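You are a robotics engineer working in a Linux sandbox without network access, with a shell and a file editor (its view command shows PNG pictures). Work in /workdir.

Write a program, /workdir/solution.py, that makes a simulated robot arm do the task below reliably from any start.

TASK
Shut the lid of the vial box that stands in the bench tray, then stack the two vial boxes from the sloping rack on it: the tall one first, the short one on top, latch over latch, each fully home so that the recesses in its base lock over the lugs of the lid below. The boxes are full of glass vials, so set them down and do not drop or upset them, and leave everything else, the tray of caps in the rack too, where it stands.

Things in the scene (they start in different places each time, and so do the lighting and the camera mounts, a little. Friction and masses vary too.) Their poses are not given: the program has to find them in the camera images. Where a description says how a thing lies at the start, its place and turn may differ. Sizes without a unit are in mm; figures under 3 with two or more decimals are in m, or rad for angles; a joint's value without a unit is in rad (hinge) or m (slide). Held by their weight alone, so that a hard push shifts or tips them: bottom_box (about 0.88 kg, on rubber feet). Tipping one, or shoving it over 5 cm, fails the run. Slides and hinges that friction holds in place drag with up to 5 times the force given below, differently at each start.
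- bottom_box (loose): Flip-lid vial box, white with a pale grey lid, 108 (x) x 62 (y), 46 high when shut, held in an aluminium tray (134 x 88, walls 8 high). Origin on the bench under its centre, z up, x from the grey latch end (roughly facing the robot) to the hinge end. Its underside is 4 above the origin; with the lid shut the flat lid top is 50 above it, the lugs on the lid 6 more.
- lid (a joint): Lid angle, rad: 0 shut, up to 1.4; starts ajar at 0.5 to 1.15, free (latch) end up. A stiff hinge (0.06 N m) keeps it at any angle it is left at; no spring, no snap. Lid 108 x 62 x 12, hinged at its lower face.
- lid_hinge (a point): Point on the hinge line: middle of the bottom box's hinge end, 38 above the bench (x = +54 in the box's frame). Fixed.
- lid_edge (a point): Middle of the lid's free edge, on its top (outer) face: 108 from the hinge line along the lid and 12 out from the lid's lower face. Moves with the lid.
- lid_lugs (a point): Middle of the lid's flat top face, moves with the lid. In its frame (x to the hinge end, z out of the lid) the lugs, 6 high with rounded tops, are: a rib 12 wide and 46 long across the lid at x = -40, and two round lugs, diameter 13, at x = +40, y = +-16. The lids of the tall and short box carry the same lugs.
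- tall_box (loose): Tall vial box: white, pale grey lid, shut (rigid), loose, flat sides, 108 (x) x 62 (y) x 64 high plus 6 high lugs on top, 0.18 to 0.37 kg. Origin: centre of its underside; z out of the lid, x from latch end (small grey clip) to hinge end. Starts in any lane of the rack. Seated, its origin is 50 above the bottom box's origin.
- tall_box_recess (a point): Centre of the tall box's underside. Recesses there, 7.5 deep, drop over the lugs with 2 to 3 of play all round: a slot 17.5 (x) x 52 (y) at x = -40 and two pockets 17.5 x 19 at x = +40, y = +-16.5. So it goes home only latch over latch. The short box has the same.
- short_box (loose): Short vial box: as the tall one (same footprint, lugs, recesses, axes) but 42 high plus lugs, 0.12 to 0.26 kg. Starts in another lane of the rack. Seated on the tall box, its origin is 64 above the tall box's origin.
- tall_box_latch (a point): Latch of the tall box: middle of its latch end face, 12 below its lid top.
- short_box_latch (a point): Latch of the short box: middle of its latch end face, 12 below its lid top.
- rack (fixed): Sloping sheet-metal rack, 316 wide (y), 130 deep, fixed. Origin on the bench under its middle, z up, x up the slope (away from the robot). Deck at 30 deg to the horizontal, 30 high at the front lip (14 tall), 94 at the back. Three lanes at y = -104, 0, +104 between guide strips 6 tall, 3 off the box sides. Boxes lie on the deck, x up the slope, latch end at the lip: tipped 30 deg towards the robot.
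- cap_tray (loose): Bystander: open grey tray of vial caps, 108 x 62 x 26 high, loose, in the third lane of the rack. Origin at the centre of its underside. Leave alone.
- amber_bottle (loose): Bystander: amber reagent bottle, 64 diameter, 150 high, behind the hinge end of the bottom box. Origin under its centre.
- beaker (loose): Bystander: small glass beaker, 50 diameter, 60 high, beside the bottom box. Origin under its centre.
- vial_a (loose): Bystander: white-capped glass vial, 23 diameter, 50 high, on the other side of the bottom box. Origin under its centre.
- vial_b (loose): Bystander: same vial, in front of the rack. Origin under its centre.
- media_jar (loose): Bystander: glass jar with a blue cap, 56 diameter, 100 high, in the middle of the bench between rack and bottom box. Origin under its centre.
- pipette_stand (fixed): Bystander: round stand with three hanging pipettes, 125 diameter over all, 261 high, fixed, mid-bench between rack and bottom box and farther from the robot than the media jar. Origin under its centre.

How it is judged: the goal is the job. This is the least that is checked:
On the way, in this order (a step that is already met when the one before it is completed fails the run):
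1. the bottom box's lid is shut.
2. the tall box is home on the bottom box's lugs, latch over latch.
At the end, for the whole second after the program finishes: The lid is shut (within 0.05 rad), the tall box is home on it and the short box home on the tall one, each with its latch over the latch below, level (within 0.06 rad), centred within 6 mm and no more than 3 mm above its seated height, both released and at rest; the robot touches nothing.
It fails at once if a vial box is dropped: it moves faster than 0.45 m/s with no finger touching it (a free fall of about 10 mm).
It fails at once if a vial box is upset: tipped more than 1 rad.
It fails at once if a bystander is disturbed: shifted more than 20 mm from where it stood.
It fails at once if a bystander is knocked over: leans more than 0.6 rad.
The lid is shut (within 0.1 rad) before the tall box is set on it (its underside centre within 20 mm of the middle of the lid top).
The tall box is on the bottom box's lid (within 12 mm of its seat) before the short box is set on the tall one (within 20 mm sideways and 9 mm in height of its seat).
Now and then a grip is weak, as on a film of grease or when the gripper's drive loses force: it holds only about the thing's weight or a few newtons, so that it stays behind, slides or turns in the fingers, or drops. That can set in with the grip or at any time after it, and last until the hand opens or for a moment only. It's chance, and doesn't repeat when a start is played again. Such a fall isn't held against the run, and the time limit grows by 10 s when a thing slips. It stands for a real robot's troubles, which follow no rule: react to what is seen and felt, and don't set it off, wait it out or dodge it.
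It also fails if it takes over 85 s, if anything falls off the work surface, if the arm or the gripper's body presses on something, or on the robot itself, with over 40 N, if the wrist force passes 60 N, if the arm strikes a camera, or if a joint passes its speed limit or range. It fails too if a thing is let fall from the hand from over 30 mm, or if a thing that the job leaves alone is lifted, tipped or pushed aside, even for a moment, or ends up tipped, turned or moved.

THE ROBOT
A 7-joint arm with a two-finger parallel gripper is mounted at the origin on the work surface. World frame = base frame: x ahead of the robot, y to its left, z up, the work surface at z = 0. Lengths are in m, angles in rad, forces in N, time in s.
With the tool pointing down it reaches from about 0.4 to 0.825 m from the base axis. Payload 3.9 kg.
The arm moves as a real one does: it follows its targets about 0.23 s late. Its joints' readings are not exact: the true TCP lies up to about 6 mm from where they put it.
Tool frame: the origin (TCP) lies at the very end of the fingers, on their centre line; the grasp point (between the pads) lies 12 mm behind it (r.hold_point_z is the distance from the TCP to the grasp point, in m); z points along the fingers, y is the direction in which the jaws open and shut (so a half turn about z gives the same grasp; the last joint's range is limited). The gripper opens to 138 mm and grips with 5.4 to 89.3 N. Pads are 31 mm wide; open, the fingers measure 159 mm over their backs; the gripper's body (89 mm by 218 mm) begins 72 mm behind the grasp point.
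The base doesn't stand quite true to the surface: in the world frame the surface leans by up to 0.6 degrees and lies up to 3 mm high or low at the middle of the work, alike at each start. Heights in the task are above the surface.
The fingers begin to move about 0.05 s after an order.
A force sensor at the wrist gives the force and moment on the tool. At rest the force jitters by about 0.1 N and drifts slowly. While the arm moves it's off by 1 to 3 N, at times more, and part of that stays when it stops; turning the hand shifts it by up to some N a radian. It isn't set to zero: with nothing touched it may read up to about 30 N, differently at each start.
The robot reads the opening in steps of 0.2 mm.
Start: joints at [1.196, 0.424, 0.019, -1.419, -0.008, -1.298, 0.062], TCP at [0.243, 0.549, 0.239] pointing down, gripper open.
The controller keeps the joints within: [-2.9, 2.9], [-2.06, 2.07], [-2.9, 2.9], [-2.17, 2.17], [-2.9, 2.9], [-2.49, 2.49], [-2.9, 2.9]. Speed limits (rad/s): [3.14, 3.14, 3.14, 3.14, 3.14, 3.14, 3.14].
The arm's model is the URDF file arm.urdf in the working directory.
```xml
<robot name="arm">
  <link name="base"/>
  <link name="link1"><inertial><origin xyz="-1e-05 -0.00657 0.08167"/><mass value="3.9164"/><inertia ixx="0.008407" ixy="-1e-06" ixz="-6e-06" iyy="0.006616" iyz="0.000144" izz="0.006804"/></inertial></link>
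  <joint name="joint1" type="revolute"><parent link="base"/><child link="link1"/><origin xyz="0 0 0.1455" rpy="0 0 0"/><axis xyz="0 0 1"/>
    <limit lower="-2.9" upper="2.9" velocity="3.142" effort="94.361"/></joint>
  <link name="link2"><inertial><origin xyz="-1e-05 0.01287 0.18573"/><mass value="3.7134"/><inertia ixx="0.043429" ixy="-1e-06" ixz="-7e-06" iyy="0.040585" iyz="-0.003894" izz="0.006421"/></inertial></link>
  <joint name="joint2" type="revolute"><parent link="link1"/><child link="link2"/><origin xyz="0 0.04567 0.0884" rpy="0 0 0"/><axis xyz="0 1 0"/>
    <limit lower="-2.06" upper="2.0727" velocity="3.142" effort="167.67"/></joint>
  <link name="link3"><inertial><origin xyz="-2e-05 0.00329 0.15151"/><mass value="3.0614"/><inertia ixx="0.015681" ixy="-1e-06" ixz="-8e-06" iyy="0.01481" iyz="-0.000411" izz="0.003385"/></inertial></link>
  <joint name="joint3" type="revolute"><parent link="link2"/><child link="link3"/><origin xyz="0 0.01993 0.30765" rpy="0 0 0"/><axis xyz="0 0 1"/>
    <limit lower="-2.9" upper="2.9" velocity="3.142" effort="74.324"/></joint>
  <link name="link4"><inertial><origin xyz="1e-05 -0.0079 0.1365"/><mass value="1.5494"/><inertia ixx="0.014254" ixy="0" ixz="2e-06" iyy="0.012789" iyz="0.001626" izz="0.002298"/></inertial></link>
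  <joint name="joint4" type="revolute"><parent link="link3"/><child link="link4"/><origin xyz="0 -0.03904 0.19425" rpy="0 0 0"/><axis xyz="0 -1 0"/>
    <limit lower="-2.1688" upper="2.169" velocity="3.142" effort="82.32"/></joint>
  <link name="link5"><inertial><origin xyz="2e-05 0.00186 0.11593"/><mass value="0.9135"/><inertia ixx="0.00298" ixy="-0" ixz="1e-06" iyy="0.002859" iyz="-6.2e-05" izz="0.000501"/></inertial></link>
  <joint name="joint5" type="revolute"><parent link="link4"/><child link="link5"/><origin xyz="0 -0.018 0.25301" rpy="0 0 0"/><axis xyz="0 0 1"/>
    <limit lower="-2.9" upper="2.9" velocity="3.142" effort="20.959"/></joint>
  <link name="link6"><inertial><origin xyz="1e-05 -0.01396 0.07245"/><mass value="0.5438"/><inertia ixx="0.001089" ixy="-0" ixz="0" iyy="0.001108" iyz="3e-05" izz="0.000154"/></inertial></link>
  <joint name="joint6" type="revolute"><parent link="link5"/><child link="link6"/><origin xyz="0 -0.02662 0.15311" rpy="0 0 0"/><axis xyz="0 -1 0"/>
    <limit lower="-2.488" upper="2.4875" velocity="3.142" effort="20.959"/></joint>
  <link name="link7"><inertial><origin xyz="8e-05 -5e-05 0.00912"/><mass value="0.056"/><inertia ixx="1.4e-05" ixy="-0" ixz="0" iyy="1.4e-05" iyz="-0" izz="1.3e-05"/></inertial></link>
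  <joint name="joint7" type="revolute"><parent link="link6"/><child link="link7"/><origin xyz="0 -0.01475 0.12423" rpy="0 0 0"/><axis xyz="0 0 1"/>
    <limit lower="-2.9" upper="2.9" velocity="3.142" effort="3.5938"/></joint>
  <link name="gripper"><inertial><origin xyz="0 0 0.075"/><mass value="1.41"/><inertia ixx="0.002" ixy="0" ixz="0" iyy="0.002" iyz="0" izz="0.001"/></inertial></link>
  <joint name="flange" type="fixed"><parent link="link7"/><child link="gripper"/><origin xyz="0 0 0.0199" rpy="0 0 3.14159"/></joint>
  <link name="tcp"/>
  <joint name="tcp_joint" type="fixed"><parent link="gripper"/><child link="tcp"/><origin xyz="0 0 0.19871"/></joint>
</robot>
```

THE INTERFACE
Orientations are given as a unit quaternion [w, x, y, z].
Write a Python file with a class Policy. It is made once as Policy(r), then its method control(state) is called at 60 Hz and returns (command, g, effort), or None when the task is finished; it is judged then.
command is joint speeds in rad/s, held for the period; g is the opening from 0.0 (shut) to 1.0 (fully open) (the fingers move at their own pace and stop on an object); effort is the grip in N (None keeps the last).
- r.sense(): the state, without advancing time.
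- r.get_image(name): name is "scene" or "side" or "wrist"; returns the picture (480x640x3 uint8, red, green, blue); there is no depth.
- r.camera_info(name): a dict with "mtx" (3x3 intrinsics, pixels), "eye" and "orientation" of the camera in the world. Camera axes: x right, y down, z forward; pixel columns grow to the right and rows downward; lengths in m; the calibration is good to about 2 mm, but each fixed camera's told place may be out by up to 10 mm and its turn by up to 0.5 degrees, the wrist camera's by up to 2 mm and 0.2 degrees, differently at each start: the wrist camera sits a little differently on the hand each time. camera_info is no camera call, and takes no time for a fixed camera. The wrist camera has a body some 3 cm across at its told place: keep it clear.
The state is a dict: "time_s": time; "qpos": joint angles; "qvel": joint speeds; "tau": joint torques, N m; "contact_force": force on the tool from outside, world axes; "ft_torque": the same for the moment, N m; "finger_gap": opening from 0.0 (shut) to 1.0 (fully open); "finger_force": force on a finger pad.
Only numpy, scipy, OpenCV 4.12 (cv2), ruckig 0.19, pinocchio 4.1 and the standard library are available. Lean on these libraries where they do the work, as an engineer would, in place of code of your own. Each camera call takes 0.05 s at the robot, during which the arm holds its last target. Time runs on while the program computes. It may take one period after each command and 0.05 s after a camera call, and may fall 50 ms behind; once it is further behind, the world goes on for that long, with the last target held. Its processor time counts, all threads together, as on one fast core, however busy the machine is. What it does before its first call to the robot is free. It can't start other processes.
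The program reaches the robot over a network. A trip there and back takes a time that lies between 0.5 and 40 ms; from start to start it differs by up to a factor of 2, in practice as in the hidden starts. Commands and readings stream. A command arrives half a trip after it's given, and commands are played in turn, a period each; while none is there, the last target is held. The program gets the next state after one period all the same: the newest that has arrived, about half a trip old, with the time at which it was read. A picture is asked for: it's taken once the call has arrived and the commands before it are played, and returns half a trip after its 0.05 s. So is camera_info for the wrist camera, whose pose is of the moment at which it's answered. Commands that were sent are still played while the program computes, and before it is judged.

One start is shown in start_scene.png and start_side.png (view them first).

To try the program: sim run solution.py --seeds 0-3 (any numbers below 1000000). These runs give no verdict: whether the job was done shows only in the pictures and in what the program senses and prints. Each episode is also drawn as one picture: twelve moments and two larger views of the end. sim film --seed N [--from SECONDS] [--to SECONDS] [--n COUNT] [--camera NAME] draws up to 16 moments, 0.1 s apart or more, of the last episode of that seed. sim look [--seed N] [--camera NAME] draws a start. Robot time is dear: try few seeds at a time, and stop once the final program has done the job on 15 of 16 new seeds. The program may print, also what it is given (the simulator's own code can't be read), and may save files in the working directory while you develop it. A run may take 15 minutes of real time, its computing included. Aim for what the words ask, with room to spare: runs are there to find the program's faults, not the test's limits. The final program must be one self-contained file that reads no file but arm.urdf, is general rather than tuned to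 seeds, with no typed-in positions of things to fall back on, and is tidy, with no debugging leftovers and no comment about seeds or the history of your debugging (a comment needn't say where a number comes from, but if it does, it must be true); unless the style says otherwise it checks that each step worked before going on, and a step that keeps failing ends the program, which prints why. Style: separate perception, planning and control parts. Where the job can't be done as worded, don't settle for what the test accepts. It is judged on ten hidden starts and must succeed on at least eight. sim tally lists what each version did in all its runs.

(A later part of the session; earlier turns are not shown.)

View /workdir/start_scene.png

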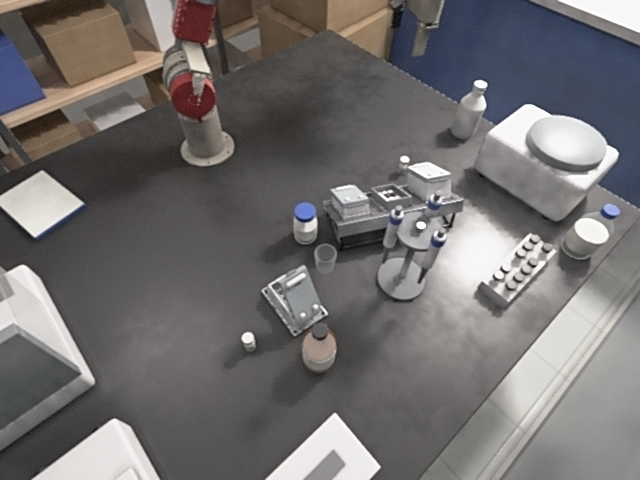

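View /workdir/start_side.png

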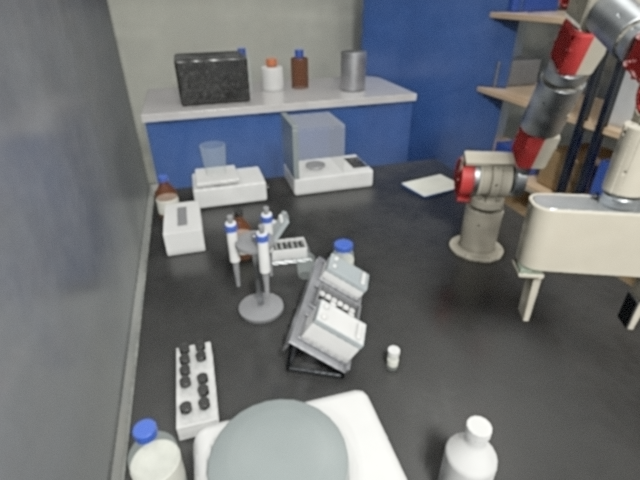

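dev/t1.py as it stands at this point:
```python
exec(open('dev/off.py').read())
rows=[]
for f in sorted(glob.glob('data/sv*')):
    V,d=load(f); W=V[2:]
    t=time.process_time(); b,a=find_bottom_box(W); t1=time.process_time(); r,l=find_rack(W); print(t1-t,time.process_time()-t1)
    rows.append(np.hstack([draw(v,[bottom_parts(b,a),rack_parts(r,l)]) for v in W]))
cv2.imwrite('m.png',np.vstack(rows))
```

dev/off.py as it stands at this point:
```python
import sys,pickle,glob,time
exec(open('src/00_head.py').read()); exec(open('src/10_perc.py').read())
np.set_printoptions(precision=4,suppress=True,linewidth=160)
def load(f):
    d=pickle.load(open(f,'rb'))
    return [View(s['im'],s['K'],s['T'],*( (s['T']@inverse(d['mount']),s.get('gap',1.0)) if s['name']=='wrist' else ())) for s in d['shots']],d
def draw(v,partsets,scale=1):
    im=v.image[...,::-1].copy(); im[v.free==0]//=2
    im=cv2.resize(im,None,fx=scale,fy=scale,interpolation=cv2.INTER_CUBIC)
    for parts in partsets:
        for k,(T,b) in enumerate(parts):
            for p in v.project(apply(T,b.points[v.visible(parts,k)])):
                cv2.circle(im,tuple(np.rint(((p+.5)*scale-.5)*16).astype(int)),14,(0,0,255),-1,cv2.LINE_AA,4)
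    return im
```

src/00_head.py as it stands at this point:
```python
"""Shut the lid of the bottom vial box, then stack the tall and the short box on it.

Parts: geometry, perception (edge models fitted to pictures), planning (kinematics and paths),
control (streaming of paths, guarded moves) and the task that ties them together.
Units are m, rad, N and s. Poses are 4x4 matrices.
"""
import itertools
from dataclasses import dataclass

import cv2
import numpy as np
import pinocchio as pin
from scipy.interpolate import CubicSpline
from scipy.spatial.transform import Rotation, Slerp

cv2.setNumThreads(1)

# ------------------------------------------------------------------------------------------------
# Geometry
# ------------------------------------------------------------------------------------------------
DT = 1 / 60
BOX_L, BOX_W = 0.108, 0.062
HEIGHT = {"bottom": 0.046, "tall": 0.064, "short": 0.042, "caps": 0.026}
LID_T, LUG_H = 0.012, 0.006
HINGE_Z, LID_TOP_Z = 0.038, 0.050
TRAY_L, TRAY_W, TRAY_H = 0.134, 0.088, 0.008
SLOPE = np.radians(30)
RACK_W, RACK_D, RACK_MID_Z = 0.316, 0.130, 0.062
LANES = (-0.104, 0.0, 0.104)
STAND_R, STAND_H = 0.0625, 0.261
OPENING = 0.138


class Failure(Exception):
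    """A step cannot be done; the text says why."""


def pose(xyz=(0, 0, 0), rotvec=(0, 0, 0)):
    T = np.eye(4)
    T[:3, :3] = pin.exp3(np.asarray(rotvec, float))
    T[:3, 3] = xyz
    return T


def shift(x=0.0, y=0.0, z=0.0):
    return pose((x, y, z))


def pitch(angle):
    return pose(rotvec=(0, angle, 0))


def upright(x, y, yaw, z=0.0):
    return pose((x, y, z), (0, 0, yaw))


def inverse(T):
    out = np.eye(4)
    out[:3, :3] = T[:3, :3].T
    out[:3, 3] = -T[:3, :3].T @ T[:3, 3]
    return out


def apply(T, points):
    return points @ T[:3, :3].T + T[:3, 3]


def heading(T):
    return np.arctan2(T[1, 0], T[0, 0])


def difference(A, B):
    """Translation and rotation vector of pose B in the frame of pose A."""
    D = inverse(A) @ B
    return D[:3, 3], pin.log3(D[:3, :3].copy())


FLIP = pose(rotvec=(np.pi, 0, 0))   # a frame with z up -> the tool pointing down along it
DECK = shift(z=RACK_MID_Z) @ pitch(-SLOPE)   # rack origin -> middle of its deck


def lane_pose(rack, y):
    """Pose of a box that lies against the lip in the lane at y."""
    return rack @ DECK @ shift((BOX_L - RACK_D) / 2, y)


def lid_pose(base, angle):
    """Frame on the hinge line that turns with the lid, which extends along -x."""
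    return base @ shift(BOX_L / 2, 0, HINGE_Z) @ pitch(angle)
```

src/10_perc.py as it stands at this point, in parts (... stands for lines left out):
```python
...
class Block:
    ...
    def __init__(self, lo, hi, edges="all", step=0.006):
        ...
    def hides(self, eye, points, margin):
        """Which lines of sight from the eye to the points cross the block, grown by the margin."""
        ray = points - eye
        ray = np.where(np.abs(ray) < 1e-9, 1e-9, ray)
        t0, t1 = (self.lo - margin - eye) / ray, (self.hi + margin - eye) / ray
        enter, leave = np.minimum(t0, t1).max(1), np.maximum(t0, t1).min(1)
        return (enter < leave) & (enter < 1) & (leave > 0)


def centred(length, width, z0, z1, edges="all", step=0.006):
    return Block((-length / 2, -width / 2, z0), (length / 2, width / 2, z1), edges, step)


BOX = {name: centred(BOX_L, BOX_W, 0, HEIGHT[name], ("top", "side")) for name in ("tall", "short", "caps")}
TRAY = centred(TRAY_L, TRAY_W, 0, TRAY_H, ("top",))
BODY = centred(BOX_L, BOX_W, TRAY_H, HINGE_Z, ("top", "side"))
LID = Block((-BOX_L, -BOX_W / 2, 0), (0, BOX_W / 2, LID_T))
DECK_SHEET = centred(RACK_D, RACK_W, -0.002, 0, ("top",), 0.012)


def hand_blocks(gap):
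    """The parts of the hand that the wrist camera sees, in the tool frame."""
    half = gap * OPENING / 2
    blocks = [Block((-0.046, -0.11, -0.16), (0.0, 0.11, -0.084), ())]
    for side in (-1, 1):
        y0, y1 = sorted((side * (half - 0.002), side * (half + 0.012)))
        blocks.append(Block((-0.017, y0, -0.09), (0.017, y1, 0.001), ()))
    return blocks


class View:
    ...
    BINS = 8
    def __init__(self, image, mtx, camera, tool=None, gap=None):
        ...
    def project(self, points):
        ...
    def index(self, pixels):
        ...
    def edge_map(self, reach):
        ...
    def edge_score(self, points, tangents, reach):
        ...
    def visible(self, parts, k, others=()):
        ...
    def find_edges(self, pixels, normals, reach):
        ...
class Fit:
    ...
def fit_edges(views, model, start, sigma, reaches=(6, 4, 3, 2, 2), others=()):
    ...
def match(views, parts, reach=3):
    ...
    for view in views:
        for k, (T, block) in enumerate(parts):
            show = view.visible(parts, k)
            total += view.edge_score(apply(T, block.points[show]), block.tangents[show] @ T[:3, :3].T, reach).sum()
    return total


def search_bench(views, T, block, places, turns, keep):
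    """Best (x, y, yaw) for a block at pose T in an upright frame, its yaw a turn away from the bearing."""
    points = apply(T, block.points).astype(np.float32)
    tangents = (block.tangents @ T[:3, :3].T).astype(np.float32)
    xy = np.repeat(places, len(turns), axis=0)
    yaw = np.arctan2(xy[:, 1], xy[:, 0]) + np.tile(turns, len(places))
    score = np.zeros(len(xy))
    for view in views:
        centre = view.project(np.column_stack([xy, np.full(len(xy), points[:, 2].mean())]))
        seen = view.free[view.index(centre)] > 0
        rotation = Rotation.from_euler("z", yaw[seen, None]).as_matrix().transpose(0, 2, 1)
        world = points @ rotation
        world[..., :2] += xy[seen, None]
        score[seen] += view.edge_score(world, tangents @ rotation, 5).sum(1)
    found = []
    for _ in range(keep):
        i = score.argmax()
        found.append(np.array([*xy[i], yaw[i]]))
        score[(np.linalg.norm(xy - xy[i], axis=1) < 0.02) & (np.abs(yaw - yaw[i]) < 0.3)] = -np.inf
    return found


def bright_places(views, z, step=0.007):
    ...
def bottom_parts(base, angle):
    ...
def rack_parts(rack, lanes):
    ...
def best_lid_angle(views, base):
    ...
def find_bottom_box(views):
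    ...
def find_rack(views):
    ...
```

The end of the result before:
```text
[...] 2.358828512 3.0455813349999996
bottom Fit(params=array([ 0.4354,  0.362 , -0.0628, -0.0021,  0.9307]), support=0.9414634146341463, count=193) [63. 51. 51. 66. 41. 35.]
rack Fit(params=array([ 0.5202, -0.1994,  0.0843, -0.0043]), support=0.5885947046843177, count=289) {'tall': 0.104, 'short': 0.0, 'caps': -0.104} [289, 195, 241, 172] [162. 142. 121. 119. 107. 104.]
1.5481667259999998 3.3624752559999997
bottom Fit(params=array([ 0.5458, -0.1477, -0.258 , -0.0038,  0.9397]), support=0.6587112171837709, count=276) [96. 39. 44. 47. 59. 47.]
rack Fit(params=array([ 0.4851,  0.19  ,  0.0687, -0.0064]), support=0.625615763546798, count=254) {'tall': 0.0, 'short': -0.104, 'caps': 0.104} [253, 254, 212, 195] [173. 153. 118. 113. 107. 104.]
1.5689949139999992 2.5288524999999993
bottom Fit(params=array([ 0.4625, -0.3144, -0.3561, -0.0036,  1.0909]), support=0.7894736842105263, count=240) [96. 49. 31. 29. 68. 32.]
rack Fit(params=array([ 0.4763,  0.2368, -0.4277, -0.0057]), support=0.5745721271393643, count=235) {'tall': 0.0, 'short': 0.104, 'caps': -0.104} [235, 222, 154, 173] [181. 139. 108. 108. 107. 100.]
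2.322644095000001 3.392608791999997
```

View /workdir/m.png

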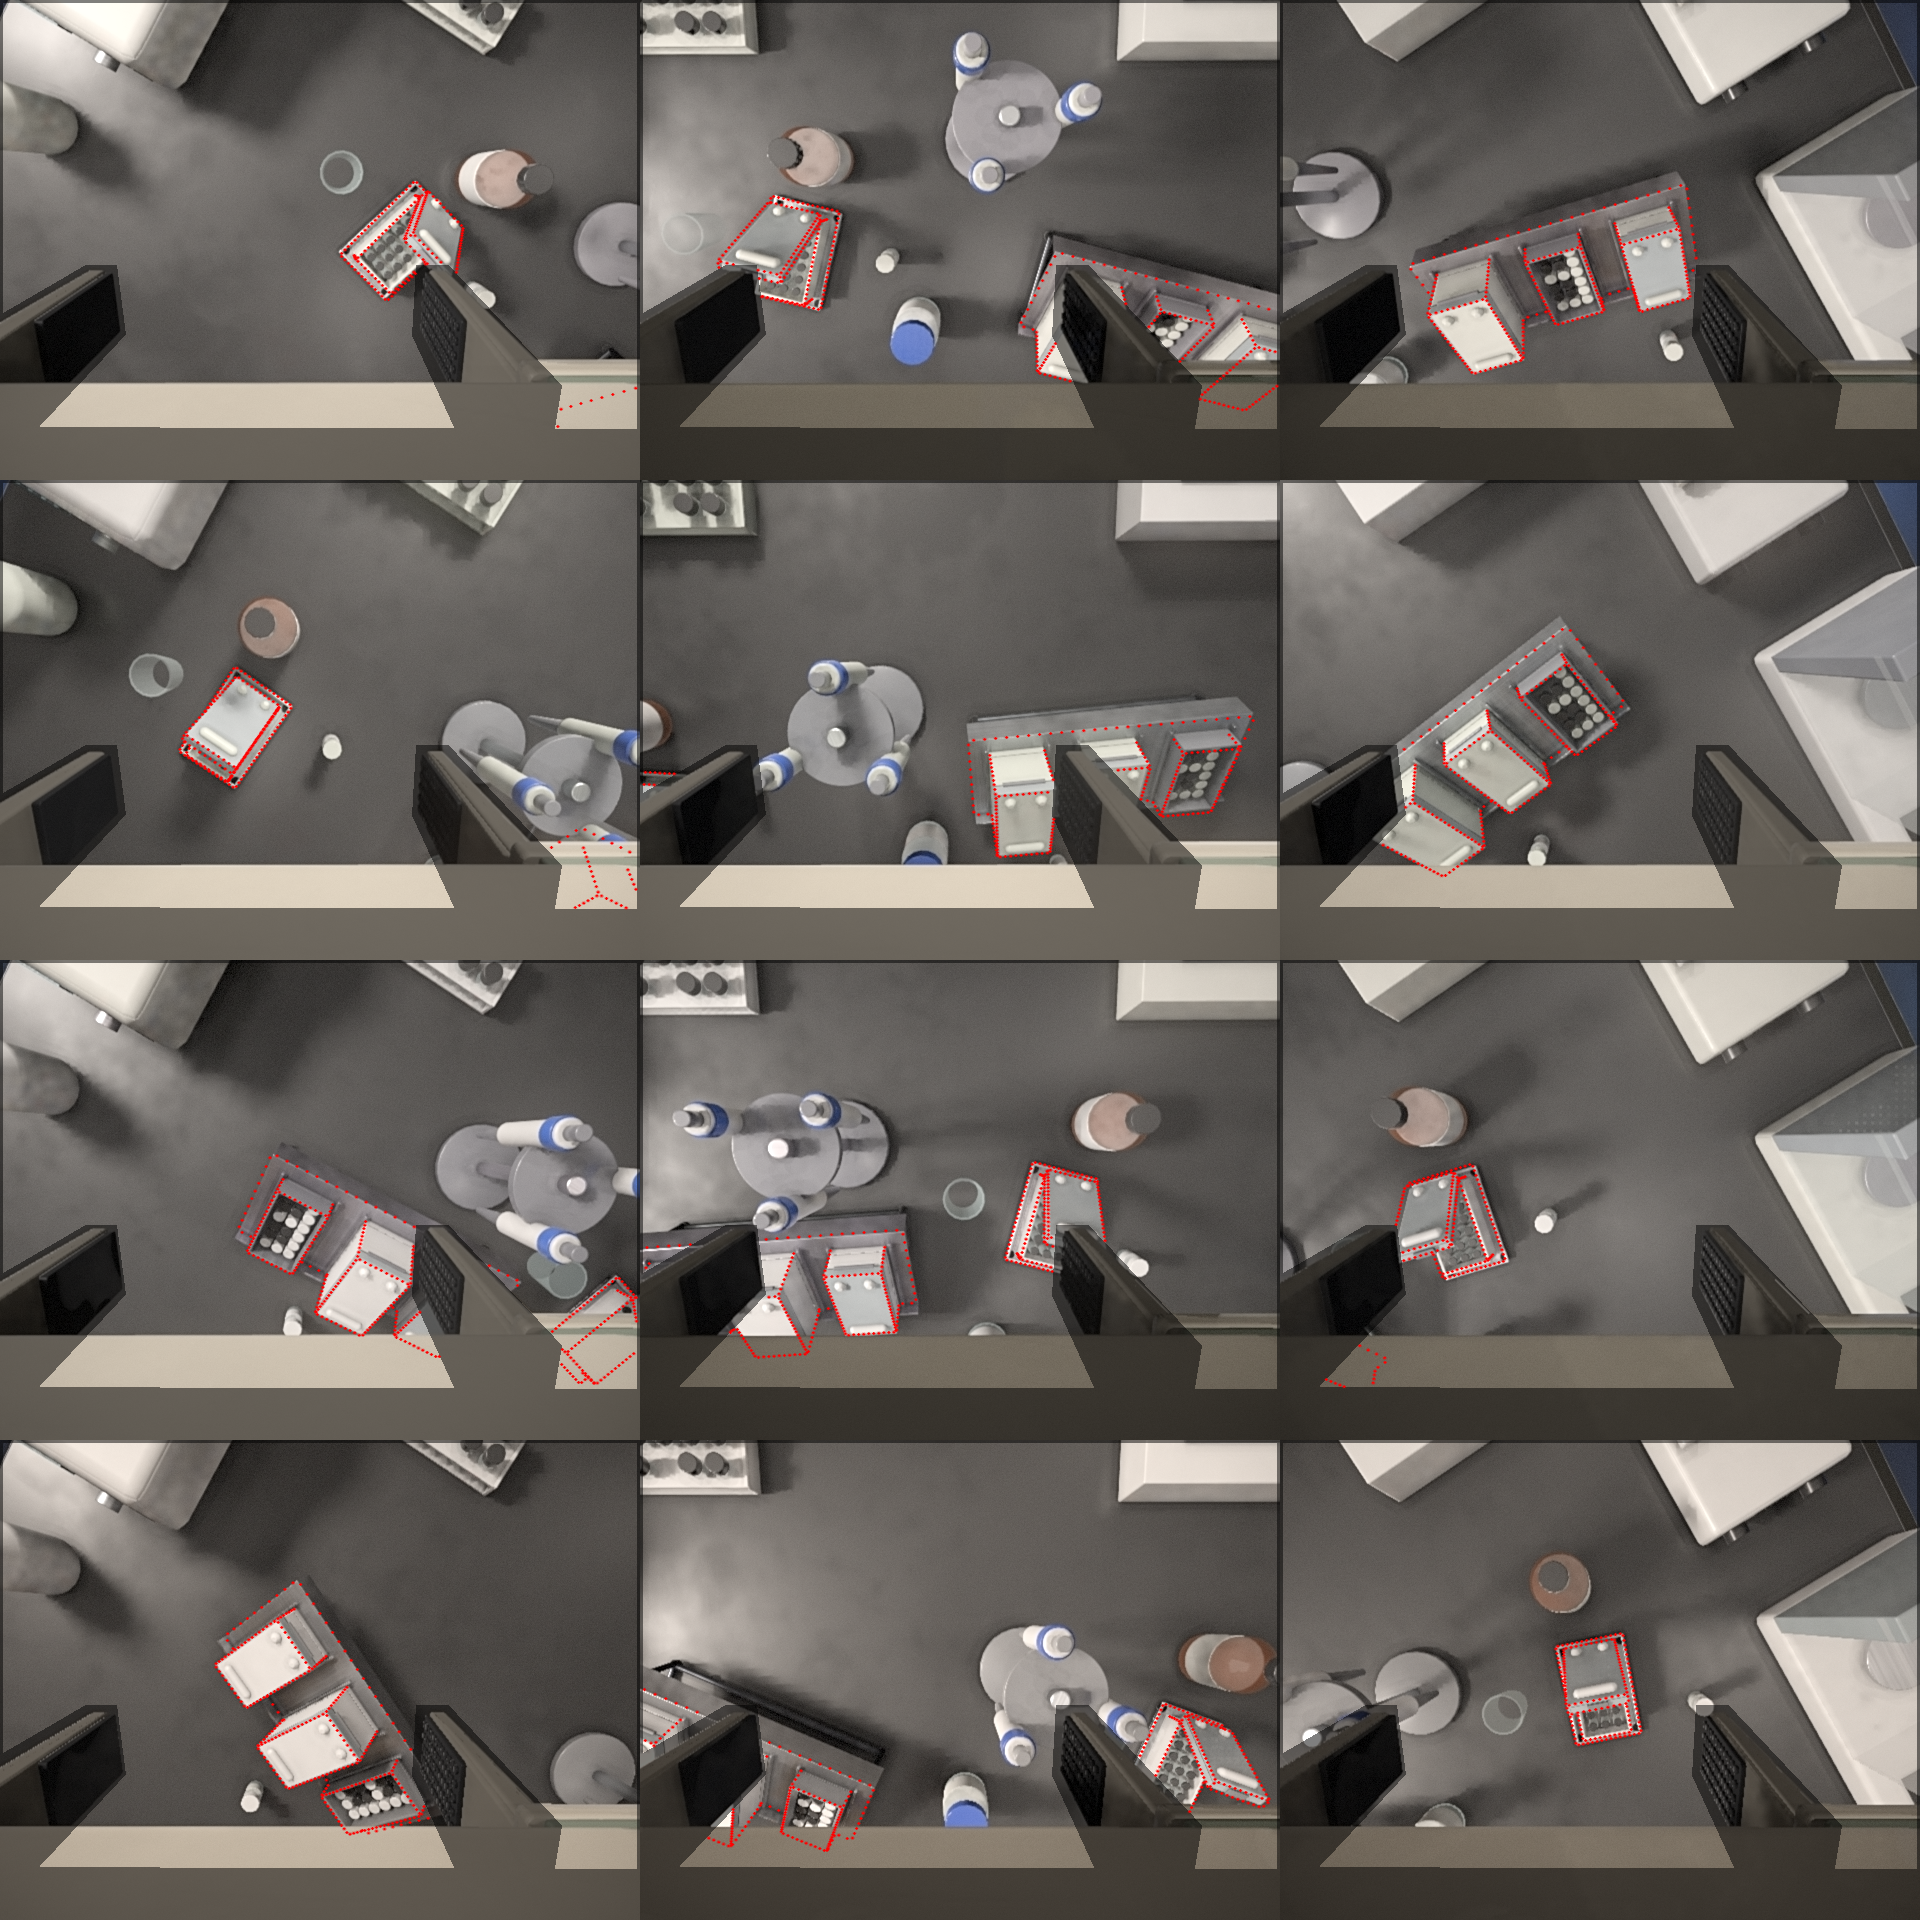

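```bash
cd /workdir; cat > dev/t2.py <<'E'
exec(open('dev/off.py').read())
from scipy.optimize import least_squares
F=sorted(glob.glob('data/sv*'))
def tri(V,obs):
    r=least_squares(lambda p:np.concatenate([V[i].project(p)-np.array(uv) for i,uv in obs]),[.6,0,.1]); return r.x,np.abs(r.fun).max().round(1)
def at(v,uv,z):
    d=v.camera[:3,:3]@np.linalg.solve(v.mtx,[*uv,1]); return v.eye+d*(z-v.eye[2])/d[2]
V,_=load(F[1]); W=V[2:]
print('knob',tri(W,[(0,(580,311)),(1,(196,257))]))
print('disc',tri(W,[(0,(572,303)),(1,(200,252))]))
print('base',at(W[0],(484,262),.01),at(W[0],(443,262),.01))
print('band',tri(W,[(0,(529,311)),(1,(138,290))]), 'tip',tri(W,[(0,(552,327)),(1,(120,296))]))
print('bottle',at(W[0],(259,143),.15),at(W[0],(244,143),.15))
V,_=load(F[2]); W=V[2:]
p=tri(W,[(0,(576,226)),(1,(138,189))]);print('knob',p)
p=tri(W,[(0,(563,223)),(1,(146,187))]);print('disc',p,at(W[1],(92,187),p[0][2]))
print('base',at(W[0],(478,208),.01),at(W[0],(436,208),.01))
p=tri(W,[(1,(503,157)),(2,(108,153))]);print('bottle',p)
V,_=load(F[0]); W=V[2:]
print('knob',at(W[1],(369,116),.235),'bottle',tri(W,[(0,(537,177)),(1,(144,153))]),'jar',at(W[1],(272,342),.1),at(W[1],(250,342),.1))
V,_=load(F[3]); W=V[2:]
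print('knob',at(W[1],(419,259),.235),'bottle',at(W[2],(273,136),.15),'jar',at(W[1],(325,382),.1))
V,_=load(F[1]);cv2.imwrite('z.png',np.hstack([cv2.resize(V[1].image[100:400,100:400,::-1],None,fx=3,fy=3,interpolation=cv2.INTER_CUBIC),cv2.resize(V[1].image[80:380,340:640,::-1],None,fx=3,fy=3,interpolation=cv2.INTER_CUBIC)]))
exec(open('dev/base.py').read())
A=Arm()
for r in (.46,.5,.54,.58):
    print(r,[ (t,A.ik(down(r,0,.075,0,np.radians(t)),np.array([0,.4,0,-1.6,0,-1.2,0]))[3].round(2)) for t in (0,5,10,15,20,30)])
E
python3 dev/t2.py
```

View /workdir/z.png

```text
knob (array([0.5905, 0.0737, 0.2068]), np.float64(0.8))
disc (array([0.5928, 0.0741, 0.1935]), np.float64(1.5))
base [0.5894 0.0767 0.01  ] [0.5617 0.1221 0.01  ]
band (array([0.5674, 0.1177, 0.2193]), np.float64(2.2)) tip (array([0.5692, 0.1167, 0.2509]), np.float64(1.1))
bottle [0.5692 0.3804 0.15  ] [0.562  0.3921 0.15  ]
knob (array([0.6462, 0.1184, 0.2053]), np.float64(1.5))
disc (array([0.6468, 0.119 , 0.1874]), np.float64(0.9)) [0.6461 0.1642 0.1874]
base [0.6431 0.123  0.01  ] [0.6152 0.1687 0.01  ]
bottle (array([ 0.6708, -0.2042,  0.1326]), np.float64(2.1))
knob [ 0.6977 -0.0628  0.235 ] bottle (array([0.6786, 0.1387, 0.1374]), np.float64(2.0)) jar [0.4721 0.0248 0.1   ] [0.4722 0.0493 0.1   ]
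knob [ 0.5935 -0.1019  0.235 ] bottle [ 0.5975 -0.3476  0.15  ] jar [ 0.4242 -0.034   0.1   ]
0.46 [(0, np.float64(-2.01)), (5, np.float64(-2.08)), (10, np.float64(-2.16)), (15, np.float64(-2.24)), (20, np.float64(-2.32)), (30, np.float64(-2.41))]
0.5 [(0, np.float64(-1.91)), (5, np.float64(-1.98)), (10, np.float64(-2.06)), (15, np.float64(-2.14)), (20, np.float64(-2.22)), (30, np.float64(-2.39))]
0.54 [(0, np.float64(-1.8)), (5, np.float64(-1.88)), (10, np.float64(-1.96)), (15, np.float64(-2.04)), (20, np.float64(-2.13)), (30, np.float64(-2.32))]
0.58 [(0, np.float64(-1.69)), (5, np.float64(-1.77)), (10, np.float64(-1.86)), (15, np.float64(-1.94)), (20, np.float64(-2.03)), (30, np.float64(-2.26))]
```

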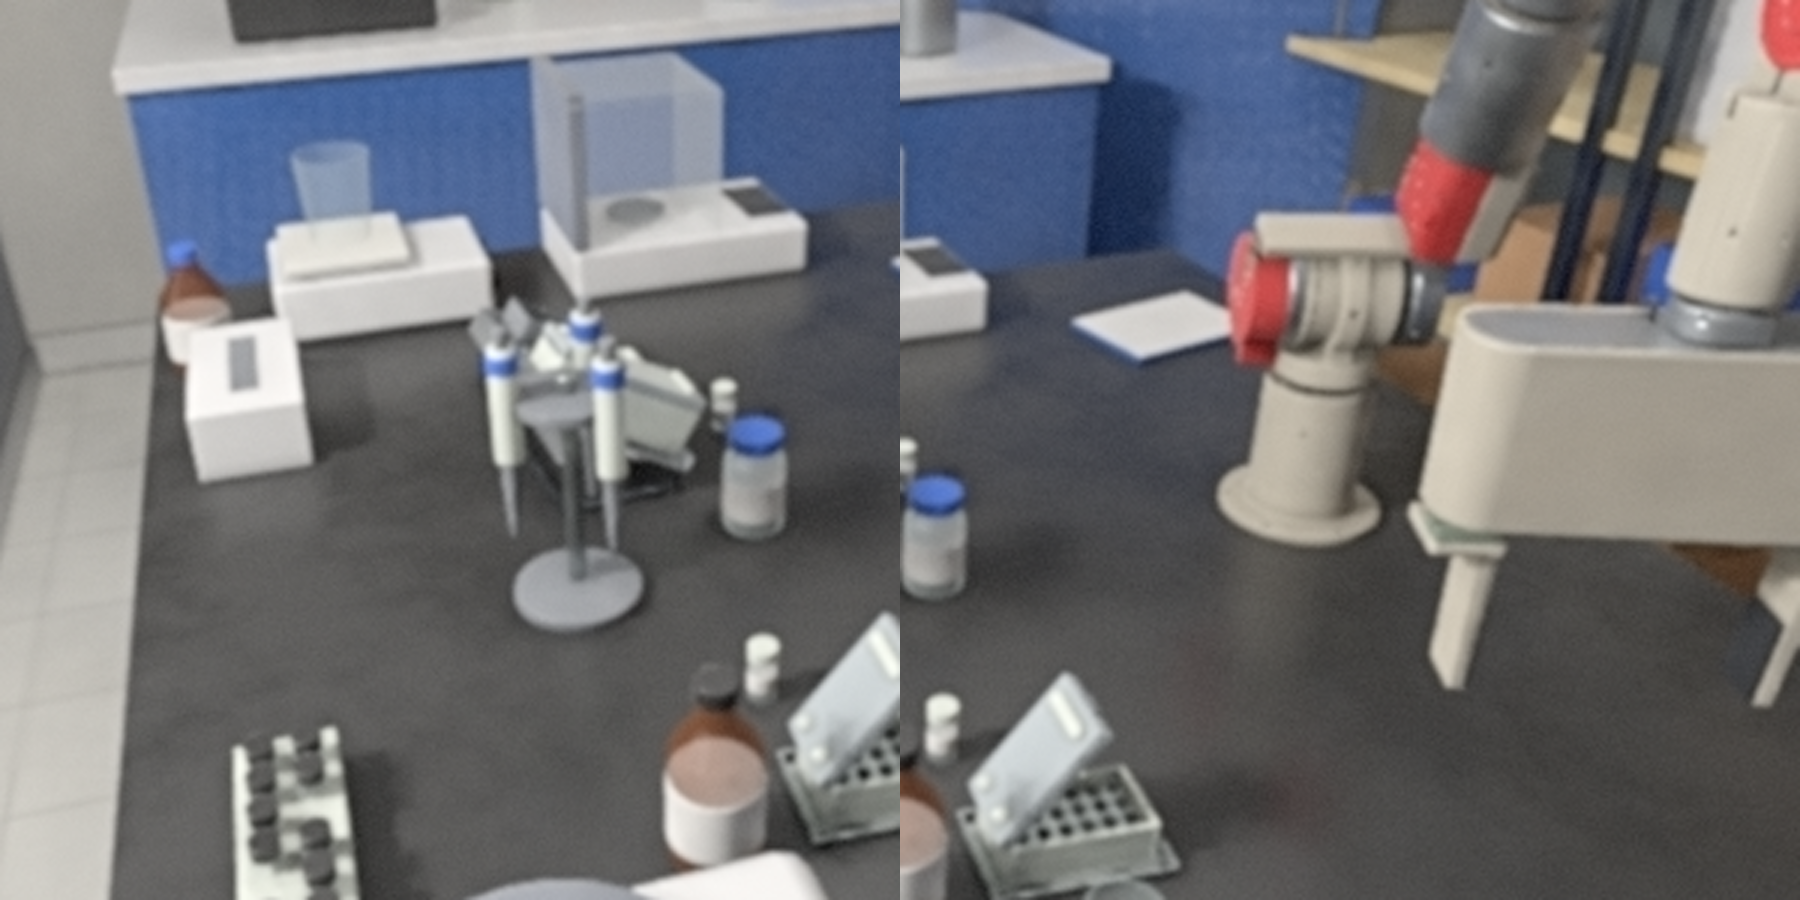

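```bash
cd /workdir; python3 - <<'E'
import re
h=open('src/00_head.py').read()
h=h.replace("import pinocchio as pin\n","import pinocchio as pin\nimport ruckig\n").replace("from scipy.spatial.transform import Rotation, Slerp","from scipy.ndimage import uniform_filter1d\nfrom scipy.spatial.transform import Rotation, Slerp")
h=h.replace('''def difference(''','''def bearing(T):
    return np.arctan2(T[1, 3], T[0, 3])


def nudged(T, params):
    """T moved by (x, y, z, rotation vector) in its own frame."""
    return T @ pose(params[:3], params[3:6])


def difference(''')
h=h.replace("OPENING = 0.138\n","OPENING = 0.138\nHOLD_DEPTH = 0.012   # TCP to grasp point\nPAD_W = 0.031\n")
open('src/00_head.py','w').write(h)
p=open('src/10_perc.py').read()
p=p.replace('''        return (enter < leave) & (enter < 1) & (leave > 0)
''','''        return (enter < leave) & (enter < 1) & (leave > 0)

    def distance(self, points):
        excess = np.maximum(self.lo - points, points - self.hi)
        return np.linalg.norm(np.maximum(excess, 0), axis=-1) + np.minimum(excess.max(-1), 0)
''')
p=p.replace('''    blocks = [Block((-0.046, -0.11, -0.16), (0.0, 0.11, -0.084), ())]
''','''    blocks = [Block((-0.046, -0.11, -0.14), (0.016, 0.11, -0.084), ()),
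              Block((-0.02, half, -0.1), (0.026, 0.11, -0.082), ())]
''')
i=p.index('def search_bench'); p=p[:i]+'''def score_poses(views, block, poses, reach):
    """Edge score of a block at each of many poses; only the hand is taken to hide it."""
    poses, score = poses.astype(np.float32), np.zeros(len(poses))
    for view in views:
        seen = view.free[view.index(view.project(poses[:, :3, :3] @ block.points.mean(0) + poses[:, :3, 3]))] > 0
        turn = poses[seen, :3, :3].transpose(0, 2, 1)
        points = block.points.astype(np.float32) @ turn + poses[seen, None, :3, 3]
        score[seen] += view.edge_score(points, block.tangents.astype(np.float32) @ turn, reach).sum(1)
    return score


def search_bench(views, T, block, places, yaws, keep):
    """The best few (x, y, yaw) of an upright frame that has the block at pose T."""
    xy, yaw = np.repeat(places, len(yaws), axis=0), np.tile(yaws, len(places))
    poses = np.tile([upright(0, 0, a) @ T for a in yaws], (len(places), 1, 1))
    poses[:, :2, 3] += xy
    score, found = score_poses(views, block, poses, 5), []
    for _ in range(keep):
        i = score.argmax()
        found.append(np.array([*xy[i], yaw[i]]))
        score[(np.linalg.norm(xy - xy[i], axis=1) < 0.02) & (np.abs(yaw - yaw[i]) < 0.3)] = -np.inf
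    return found


def bench_grid(step, near=0.38, far=0.8):
    """Points of the bench in front of the robot and within its reach."""
    xy = np.stack(np.meshgrid(np.arange(0.1, far, step), np.arange(-far, far, step)), -1).reshape(-1, 2)
    radius = np.linalg.norm(xy, axis=1)
    return xy[(radius > near) & (radius < far) & (np.abs(xy[:, 1]) < 1.5 * xy[:, 0])]


def at_height(xy, z):
    return np.column_stack([xy, np.full(len(xy), z)])


def bright_places(views, xy, z):
    """Those points where, at height z, something brighter than the bench around it shows."""
    seen, bright = np.zeros(len(xy)), np.zeros(len(xy))
    for view in views:
        at = view.index(view.project(at_height(xy, z)))
        level = cv2.blur(cv2.dilate(view.grey, np.ones((9, 9))), (21, 21))
        ground = cv2.erode(cv2.blur(view.grey, (15, 15)), np.ones((121, 121)))
        seen += view.free[at]
        bright += view.free[at] * (level[at] > 1.15 * ground[at] + 25)
    return xy[bright > 0.6 * seen]


def bottom_parts(base, angle):
    return [(base, TRAY), (base, BODY), (lid_pose(base, angle), LID)]


def rack_parts(rack, lanes):
    return [(rack @ DECK, DECK_SHEET)] + [(lane_pose(rack, y), BOX[name]) for name, y in lanes.items()]


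def best_lid_angle(views, base):
    angles = np.arange(0, 1.4, 0.04)
    return angles[np.argmax([match(views, bottom_parts(base, a)[1:]) for a in angles])]


def fit_bottom_box(views, base, angle, reaches):
    """Refine the pose of the bottom box and its lid angle."""
    fit = fit_edges(views, lambda p: bottom_parts(upright(*p[:4]), p[4]), (*base[:2, 3], heading(base), base[2, 3], angle),
                    (0.01, 0.01, 0.1, 0.003, 0.1), reaches)
    return upright(*fit.params[:4]), fit.params[4], fit


def find_bottom_box(views):
    """Pose of the bottom box and the angle of its lid, from anywhere on the bench."""
    rim, results = centred(TRAY_L, TRAY_W, 0, TRAY_H, ("top",), 0.018), []
    for start in search_bench(views, np.eye(4), rim, bright_places(views, bench_grid(0.007), 0.03), FACING, 6):
        base = upright(*fit_edges(views, lambda p: [(upright(*p), TRAY)], start, (0.01, 0.01, 0.2), (5, 3)).params)
        results.append((max(match(views, bottom_parts(base, a)) for a in np.arange(0.5, 1.2, 0.1)), base))
    base = max(results, key=lambda r: r[0])[1]
    base, angle, fit = fit_bottom_box(views, base, best_lid_angle(views, base), (3, 2, 2))
    print('bottom',fit,np.round([r[0] for r in results])) #DBG
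    if fit.support < 0.4:
        raise Failure("the bottom box was not found")
    return base, angle


def find_rack(views):
    """Pose of the rack and the lane (its y) of each thing in it."""
    places, results = bright_places(views, bench_grid(0.008), 0.10), []
    for name in ("tall", "short"):
        top = centred(BOX_L, BOX_W, 0, HEIGHT[name], ("top",), 0.018)
        for start in search_bench(views, lane_pose(np.eye(4), 0), top, places, FACING, 4):
            middle = upright(*fit_edges(views, lambda p: [(lane_pose(upright(*p), 0), BOX[name])], start,
                                        (0.01, 0.01, 0.2), (5, 3)).params)
            for order in itertools.permutations(LANES):
                lanes = dict(zip(("tall", "short", "caps"), order))
                rack = middle @ shift(y=-lanes[name])
                results.append((match(views, rack_parts(rack, lanes), 5), rack, lanes))
    fits = []
    for _, rack, lanes in sorted(results, key=lambda r: -r[0])[:4]:
        fit = fit_edges(views, lambda p: rack_parts(upright(*p), lanes), (*rack[:2, 3], heading(rack), 0),
                        (0.01, 0.01, 0.1, 0.003), (4, 3, 2))
        fits.append((match(views, rack_parts(upright(*fit.params), lanes)), fit, lanes))
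    _, fit, lanes = max(fits, key=lambda f: f[0])
    print('rack',fit,lanes,[(round(f[0]),f[2]==lanes) for f in fits]) #DBG
    if fit.support < 0.35:
        raise Failure("the rack was not found")
    return upright(*fit.params), lanes


def circle(radius, z, count):
    """Points and tangents of a level circle about the z axis."""
    a = 2 * np.pi * np.arange(count) / count
    return (np.column_stack([radius * np.cos(a), radius * np.sin(a), np.full(count, z)]),
            np.column_stack([-np.sin(a), np.cos(a), np.zeros(count)]))


def find_stand(views):
    """Place of the pipette stand, from the rims of its foot and of its top disc."""
    points, tangents = np.hstack([circle(0.054, 0.008, 24), circle(0.045, 0.19, 24)])
    xy = bench_grid(0.005, 0.45, 0.9)
    xy = xy[np.abs(xy[:, 1]) < 0.3]
    score = sum(view.edge_score(at_height(xy, 0)[:, None] + points, tangents, 5).sum(1) for view in views)
    print('stand',xy[score.argmax()],score.max(),score[np.linalg.norm(xy-xy[score.argmax()],axis=1)>.03].max()) #DBG
    return xy[score.argmax()]


def find_by_colour(views, channel, threshold, points, xy):
    """That place among xy where the points show the most of one colour in all views."""
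    shares, seen = np.zeros(len(xy)), np.zeros(len(xy))
    for view in views:
        rgb = cv2.blur(view.image, (3, 3)).astype(np.float32)
        mask = rgb[..., channel] > threshold * rgb[..., 1] + 5
        at = view.index(view.project(at_height(xy, 0)[:, None] + points))
        shares += (mask[at] * view.free[at]).mean(1)
        seen += view.free[at].mean(1)
    print('colour',xy[(shares / (seen + 0.5)).argmax()],(shares / (seen + 0.5)).max()) #DBG
    return xy[(shares / (seen + 0.5)).argmax()]


def find_jar(views):
    """Place of the media jar, from its blue cap."""
    xy = bench_grid(0.005, 0.3, 0.7)
    cap = np.vstack([circle(0.02, 0.095, 12)[0], circle(0.01, 0.1, 6)[0]])
    return find_by_colour(views, 2, 1.25, cap, xy[np.abs(xy[:, 1]) < 0.25])


def find_bottle(views, base):
    """Place of the amber bottle, which stands behind the bottom box."""
    xy = bench_grid(0.004, 0.4, 0.95)
    behind = apply(inverse(base), at_height(xy, 0))
    xy = xy[(behind[:, 0] > 0.09) & (behind[:, 0] < 0.22) & (np.abs(behind[:, 1]) < 0.1)]
    return find_by_colour(views, 0, 1.1, np.vstack([circle(0.028, 0.085, 16)[0], circle(0.022, 0.105, 8)[0]]), xy)


def fit_box(views, name, guess, sigma, reaches=(10, 6, 4, 3, 2, 2), others=()):
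    """Refine the pose of a loose box near a guess."""
    fit = fit_edges(views, lambda p: [(nudged(guess, p), WHOLE_BOX[name])], np.zeros(6), sigma, reaches, others)
    return nudged(guess, fit.params), fit


'''
p=p.replace('''TRAY = centred(''','''WHOLE_BOX = {name: centred(BOX_L, BOX_W, 0, HEIGHT[name], "all", 0.003) for name in ("tall", "short", "bottom")}
TRAY = centred(''')
p=p.replace('''

def hand_blocks''','''FACING = np.arange(-0.9, 0.91, 0.1)   # yaws of things that roughly face the robot


def hand_blocks''')
open('src/10_perc.py','w').write(p)
E
cat > dev/t1.py <<'E'
exec(open('dev/off.py').read())
rows=[]
for f in sorted(glob.glob(sys.argv[1])):
    print(f)
    V,d=load(f); W=[v for v in V if v.tool is not None][:3]
    t=time.process_time(); b,a=find_bottom_box(W); t1=time.process_time(); r,l=find_rack(W); t2=time.process_time()
    s=find_stand(W); j=find_jar(W+V[:1]); bo=find_bottle(W+V[:1],b); print('rel bottle',apply(inverse(b),np.r_[bo,0]),'stand',apply(inverse(b),np.r_[s,0]), t1-t,t2-t1,time.process_time()-t2)
    ims=[]
    for v in W:
        im=draw(v,[bottom_parts(b,a),rack_parts(r,l)])
        for c,rr,z in ((s,.054,.008),(s,.045,.19),(j,.024,.1),(bo,.014,.15)):
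            for p in v.project(circle(rr,z,24)[0]+[*c,0]): cv2.circle(im,tuple(p.astype(int)),1,(0,255,0),-1)
        ims.append(im)
    rows.append(np.hstack(ims))
cv2.imwrite('m.png',np.vstack(rows[:4]))
E
python3 dev/t1.py 'data/sv*'
```

View /workdir/m.png

```text
data/sv00_2032.pkl
bottom Fit(params=array([ 0.5554,  0.1856, -0.266 , -0.001 ,  1.0538]), support=0.7302052785923754, count=249) [158.  71.  21.  54.  38.  17.]
rack Fit(params=array([ 0.4762, -0.2724, -0.2644, -0.0031]), support=0.7561643835616438, count=276) {'tall': 0.104, 'short': -0.104, 'caps': 0.0} [(224, True), (224, True), (178, False), (144, False)]
stand [ 0.7   -0.065] 36.846436 15.887085
colour [0.465 0.025] 0.8
colour [0.68  0.134] 0.3095238095238095
rel bottle [ 0.1338 -0.017   0.001 ] stand [ 0.2054 -0.2038  0.001 ] 4.129794668000001 2.690206623000001 0.4488382289999997
data/sv01_2030.pkl
bottom Fit(params=array([ 0.4354,  0.362 , -0.0628, -0.002 ,  0.931 ]), support=0.9365853658536586, count=192) [ 77.  44. 101.  64.  46.  57.]
rack Fit(params=array([ 0.5209, -0.1991,  0.0906, -0.0042]), support=0.6751152073732719, count=293) {'tall': 0.104, 'short': 0.0, 'caps': -0.104} [(243, True), (155, False), (149, False), (110, False)]
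stand [0.59  0.075] 38.091236 17.221186
colour [0.41  0.005] 0.6666666666666666
colour [0.572 0.382] 0.7166666666666667
rel bottle [0.1351 0.0285 0.002 ] stand [ 0.1723 -0.2767  0.002 ] 2.1388151779999998 1.983642832000001 0.47083731999999934
data/sv02_2035.pkl
bottom Fit(params=array([ 0.5419, -0.1499, -0.2503, -0.0049,  0.9236]), support=0.7751479289940828, count=262) [157.  19.  66.  31.  21.  62.]
rack Fit(params=array([0.5008, 0.1906, 0.0505, 0.002 ]), support=0.5362318840579711, count=185) {'tall': 0.0, 'short': -0.104, 'caps': 0.104} [(123, True), (89, False), (115, True), (93, False)]
stand [0.645 0.12 ] 41.743565 17.635431
colour [ 0.355 -0.065] 0.6666666666666666
colour [ 0.672 -0.202] 0.33333333333333337
rel bottle [ 0.139  -0.0182  0.0049] stand [0.0331 0.287  0.0049] 2.9777392860000003 2.752940504999998 0.6204863899999999
data/sv03_2031.pkl
bottom Fit(params=array([ 0.4628, -0.3146, -0.353 , -0.002 ,  1.0724]), support=0.842911877394636, count=220) [139.  74.  22.  45.  43.  29.]
rack Fit(params=array([ 0.4762,  0.2368, -0.4275, -0.0057]), support=0.7171052631578947, count=218) {'tall': 0.0, 'short': 0.104, 'caps': -0.104} [(189, True), (189, True), (154, False), (120, False)]
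stand [ 0.585 -0.11 ] 38.735012 12.334002
colour [ 0.415 -0.03 ] 0.7000000000000001
colour [ 0.6   -0.342] 0.6506024096385542
rel bottle [0.1382 0.0217 0.002 ] stand [0.044  0.2342 0.002 ] 2.7710811799999995 2.3390283590000003 0.41517405899999815
```

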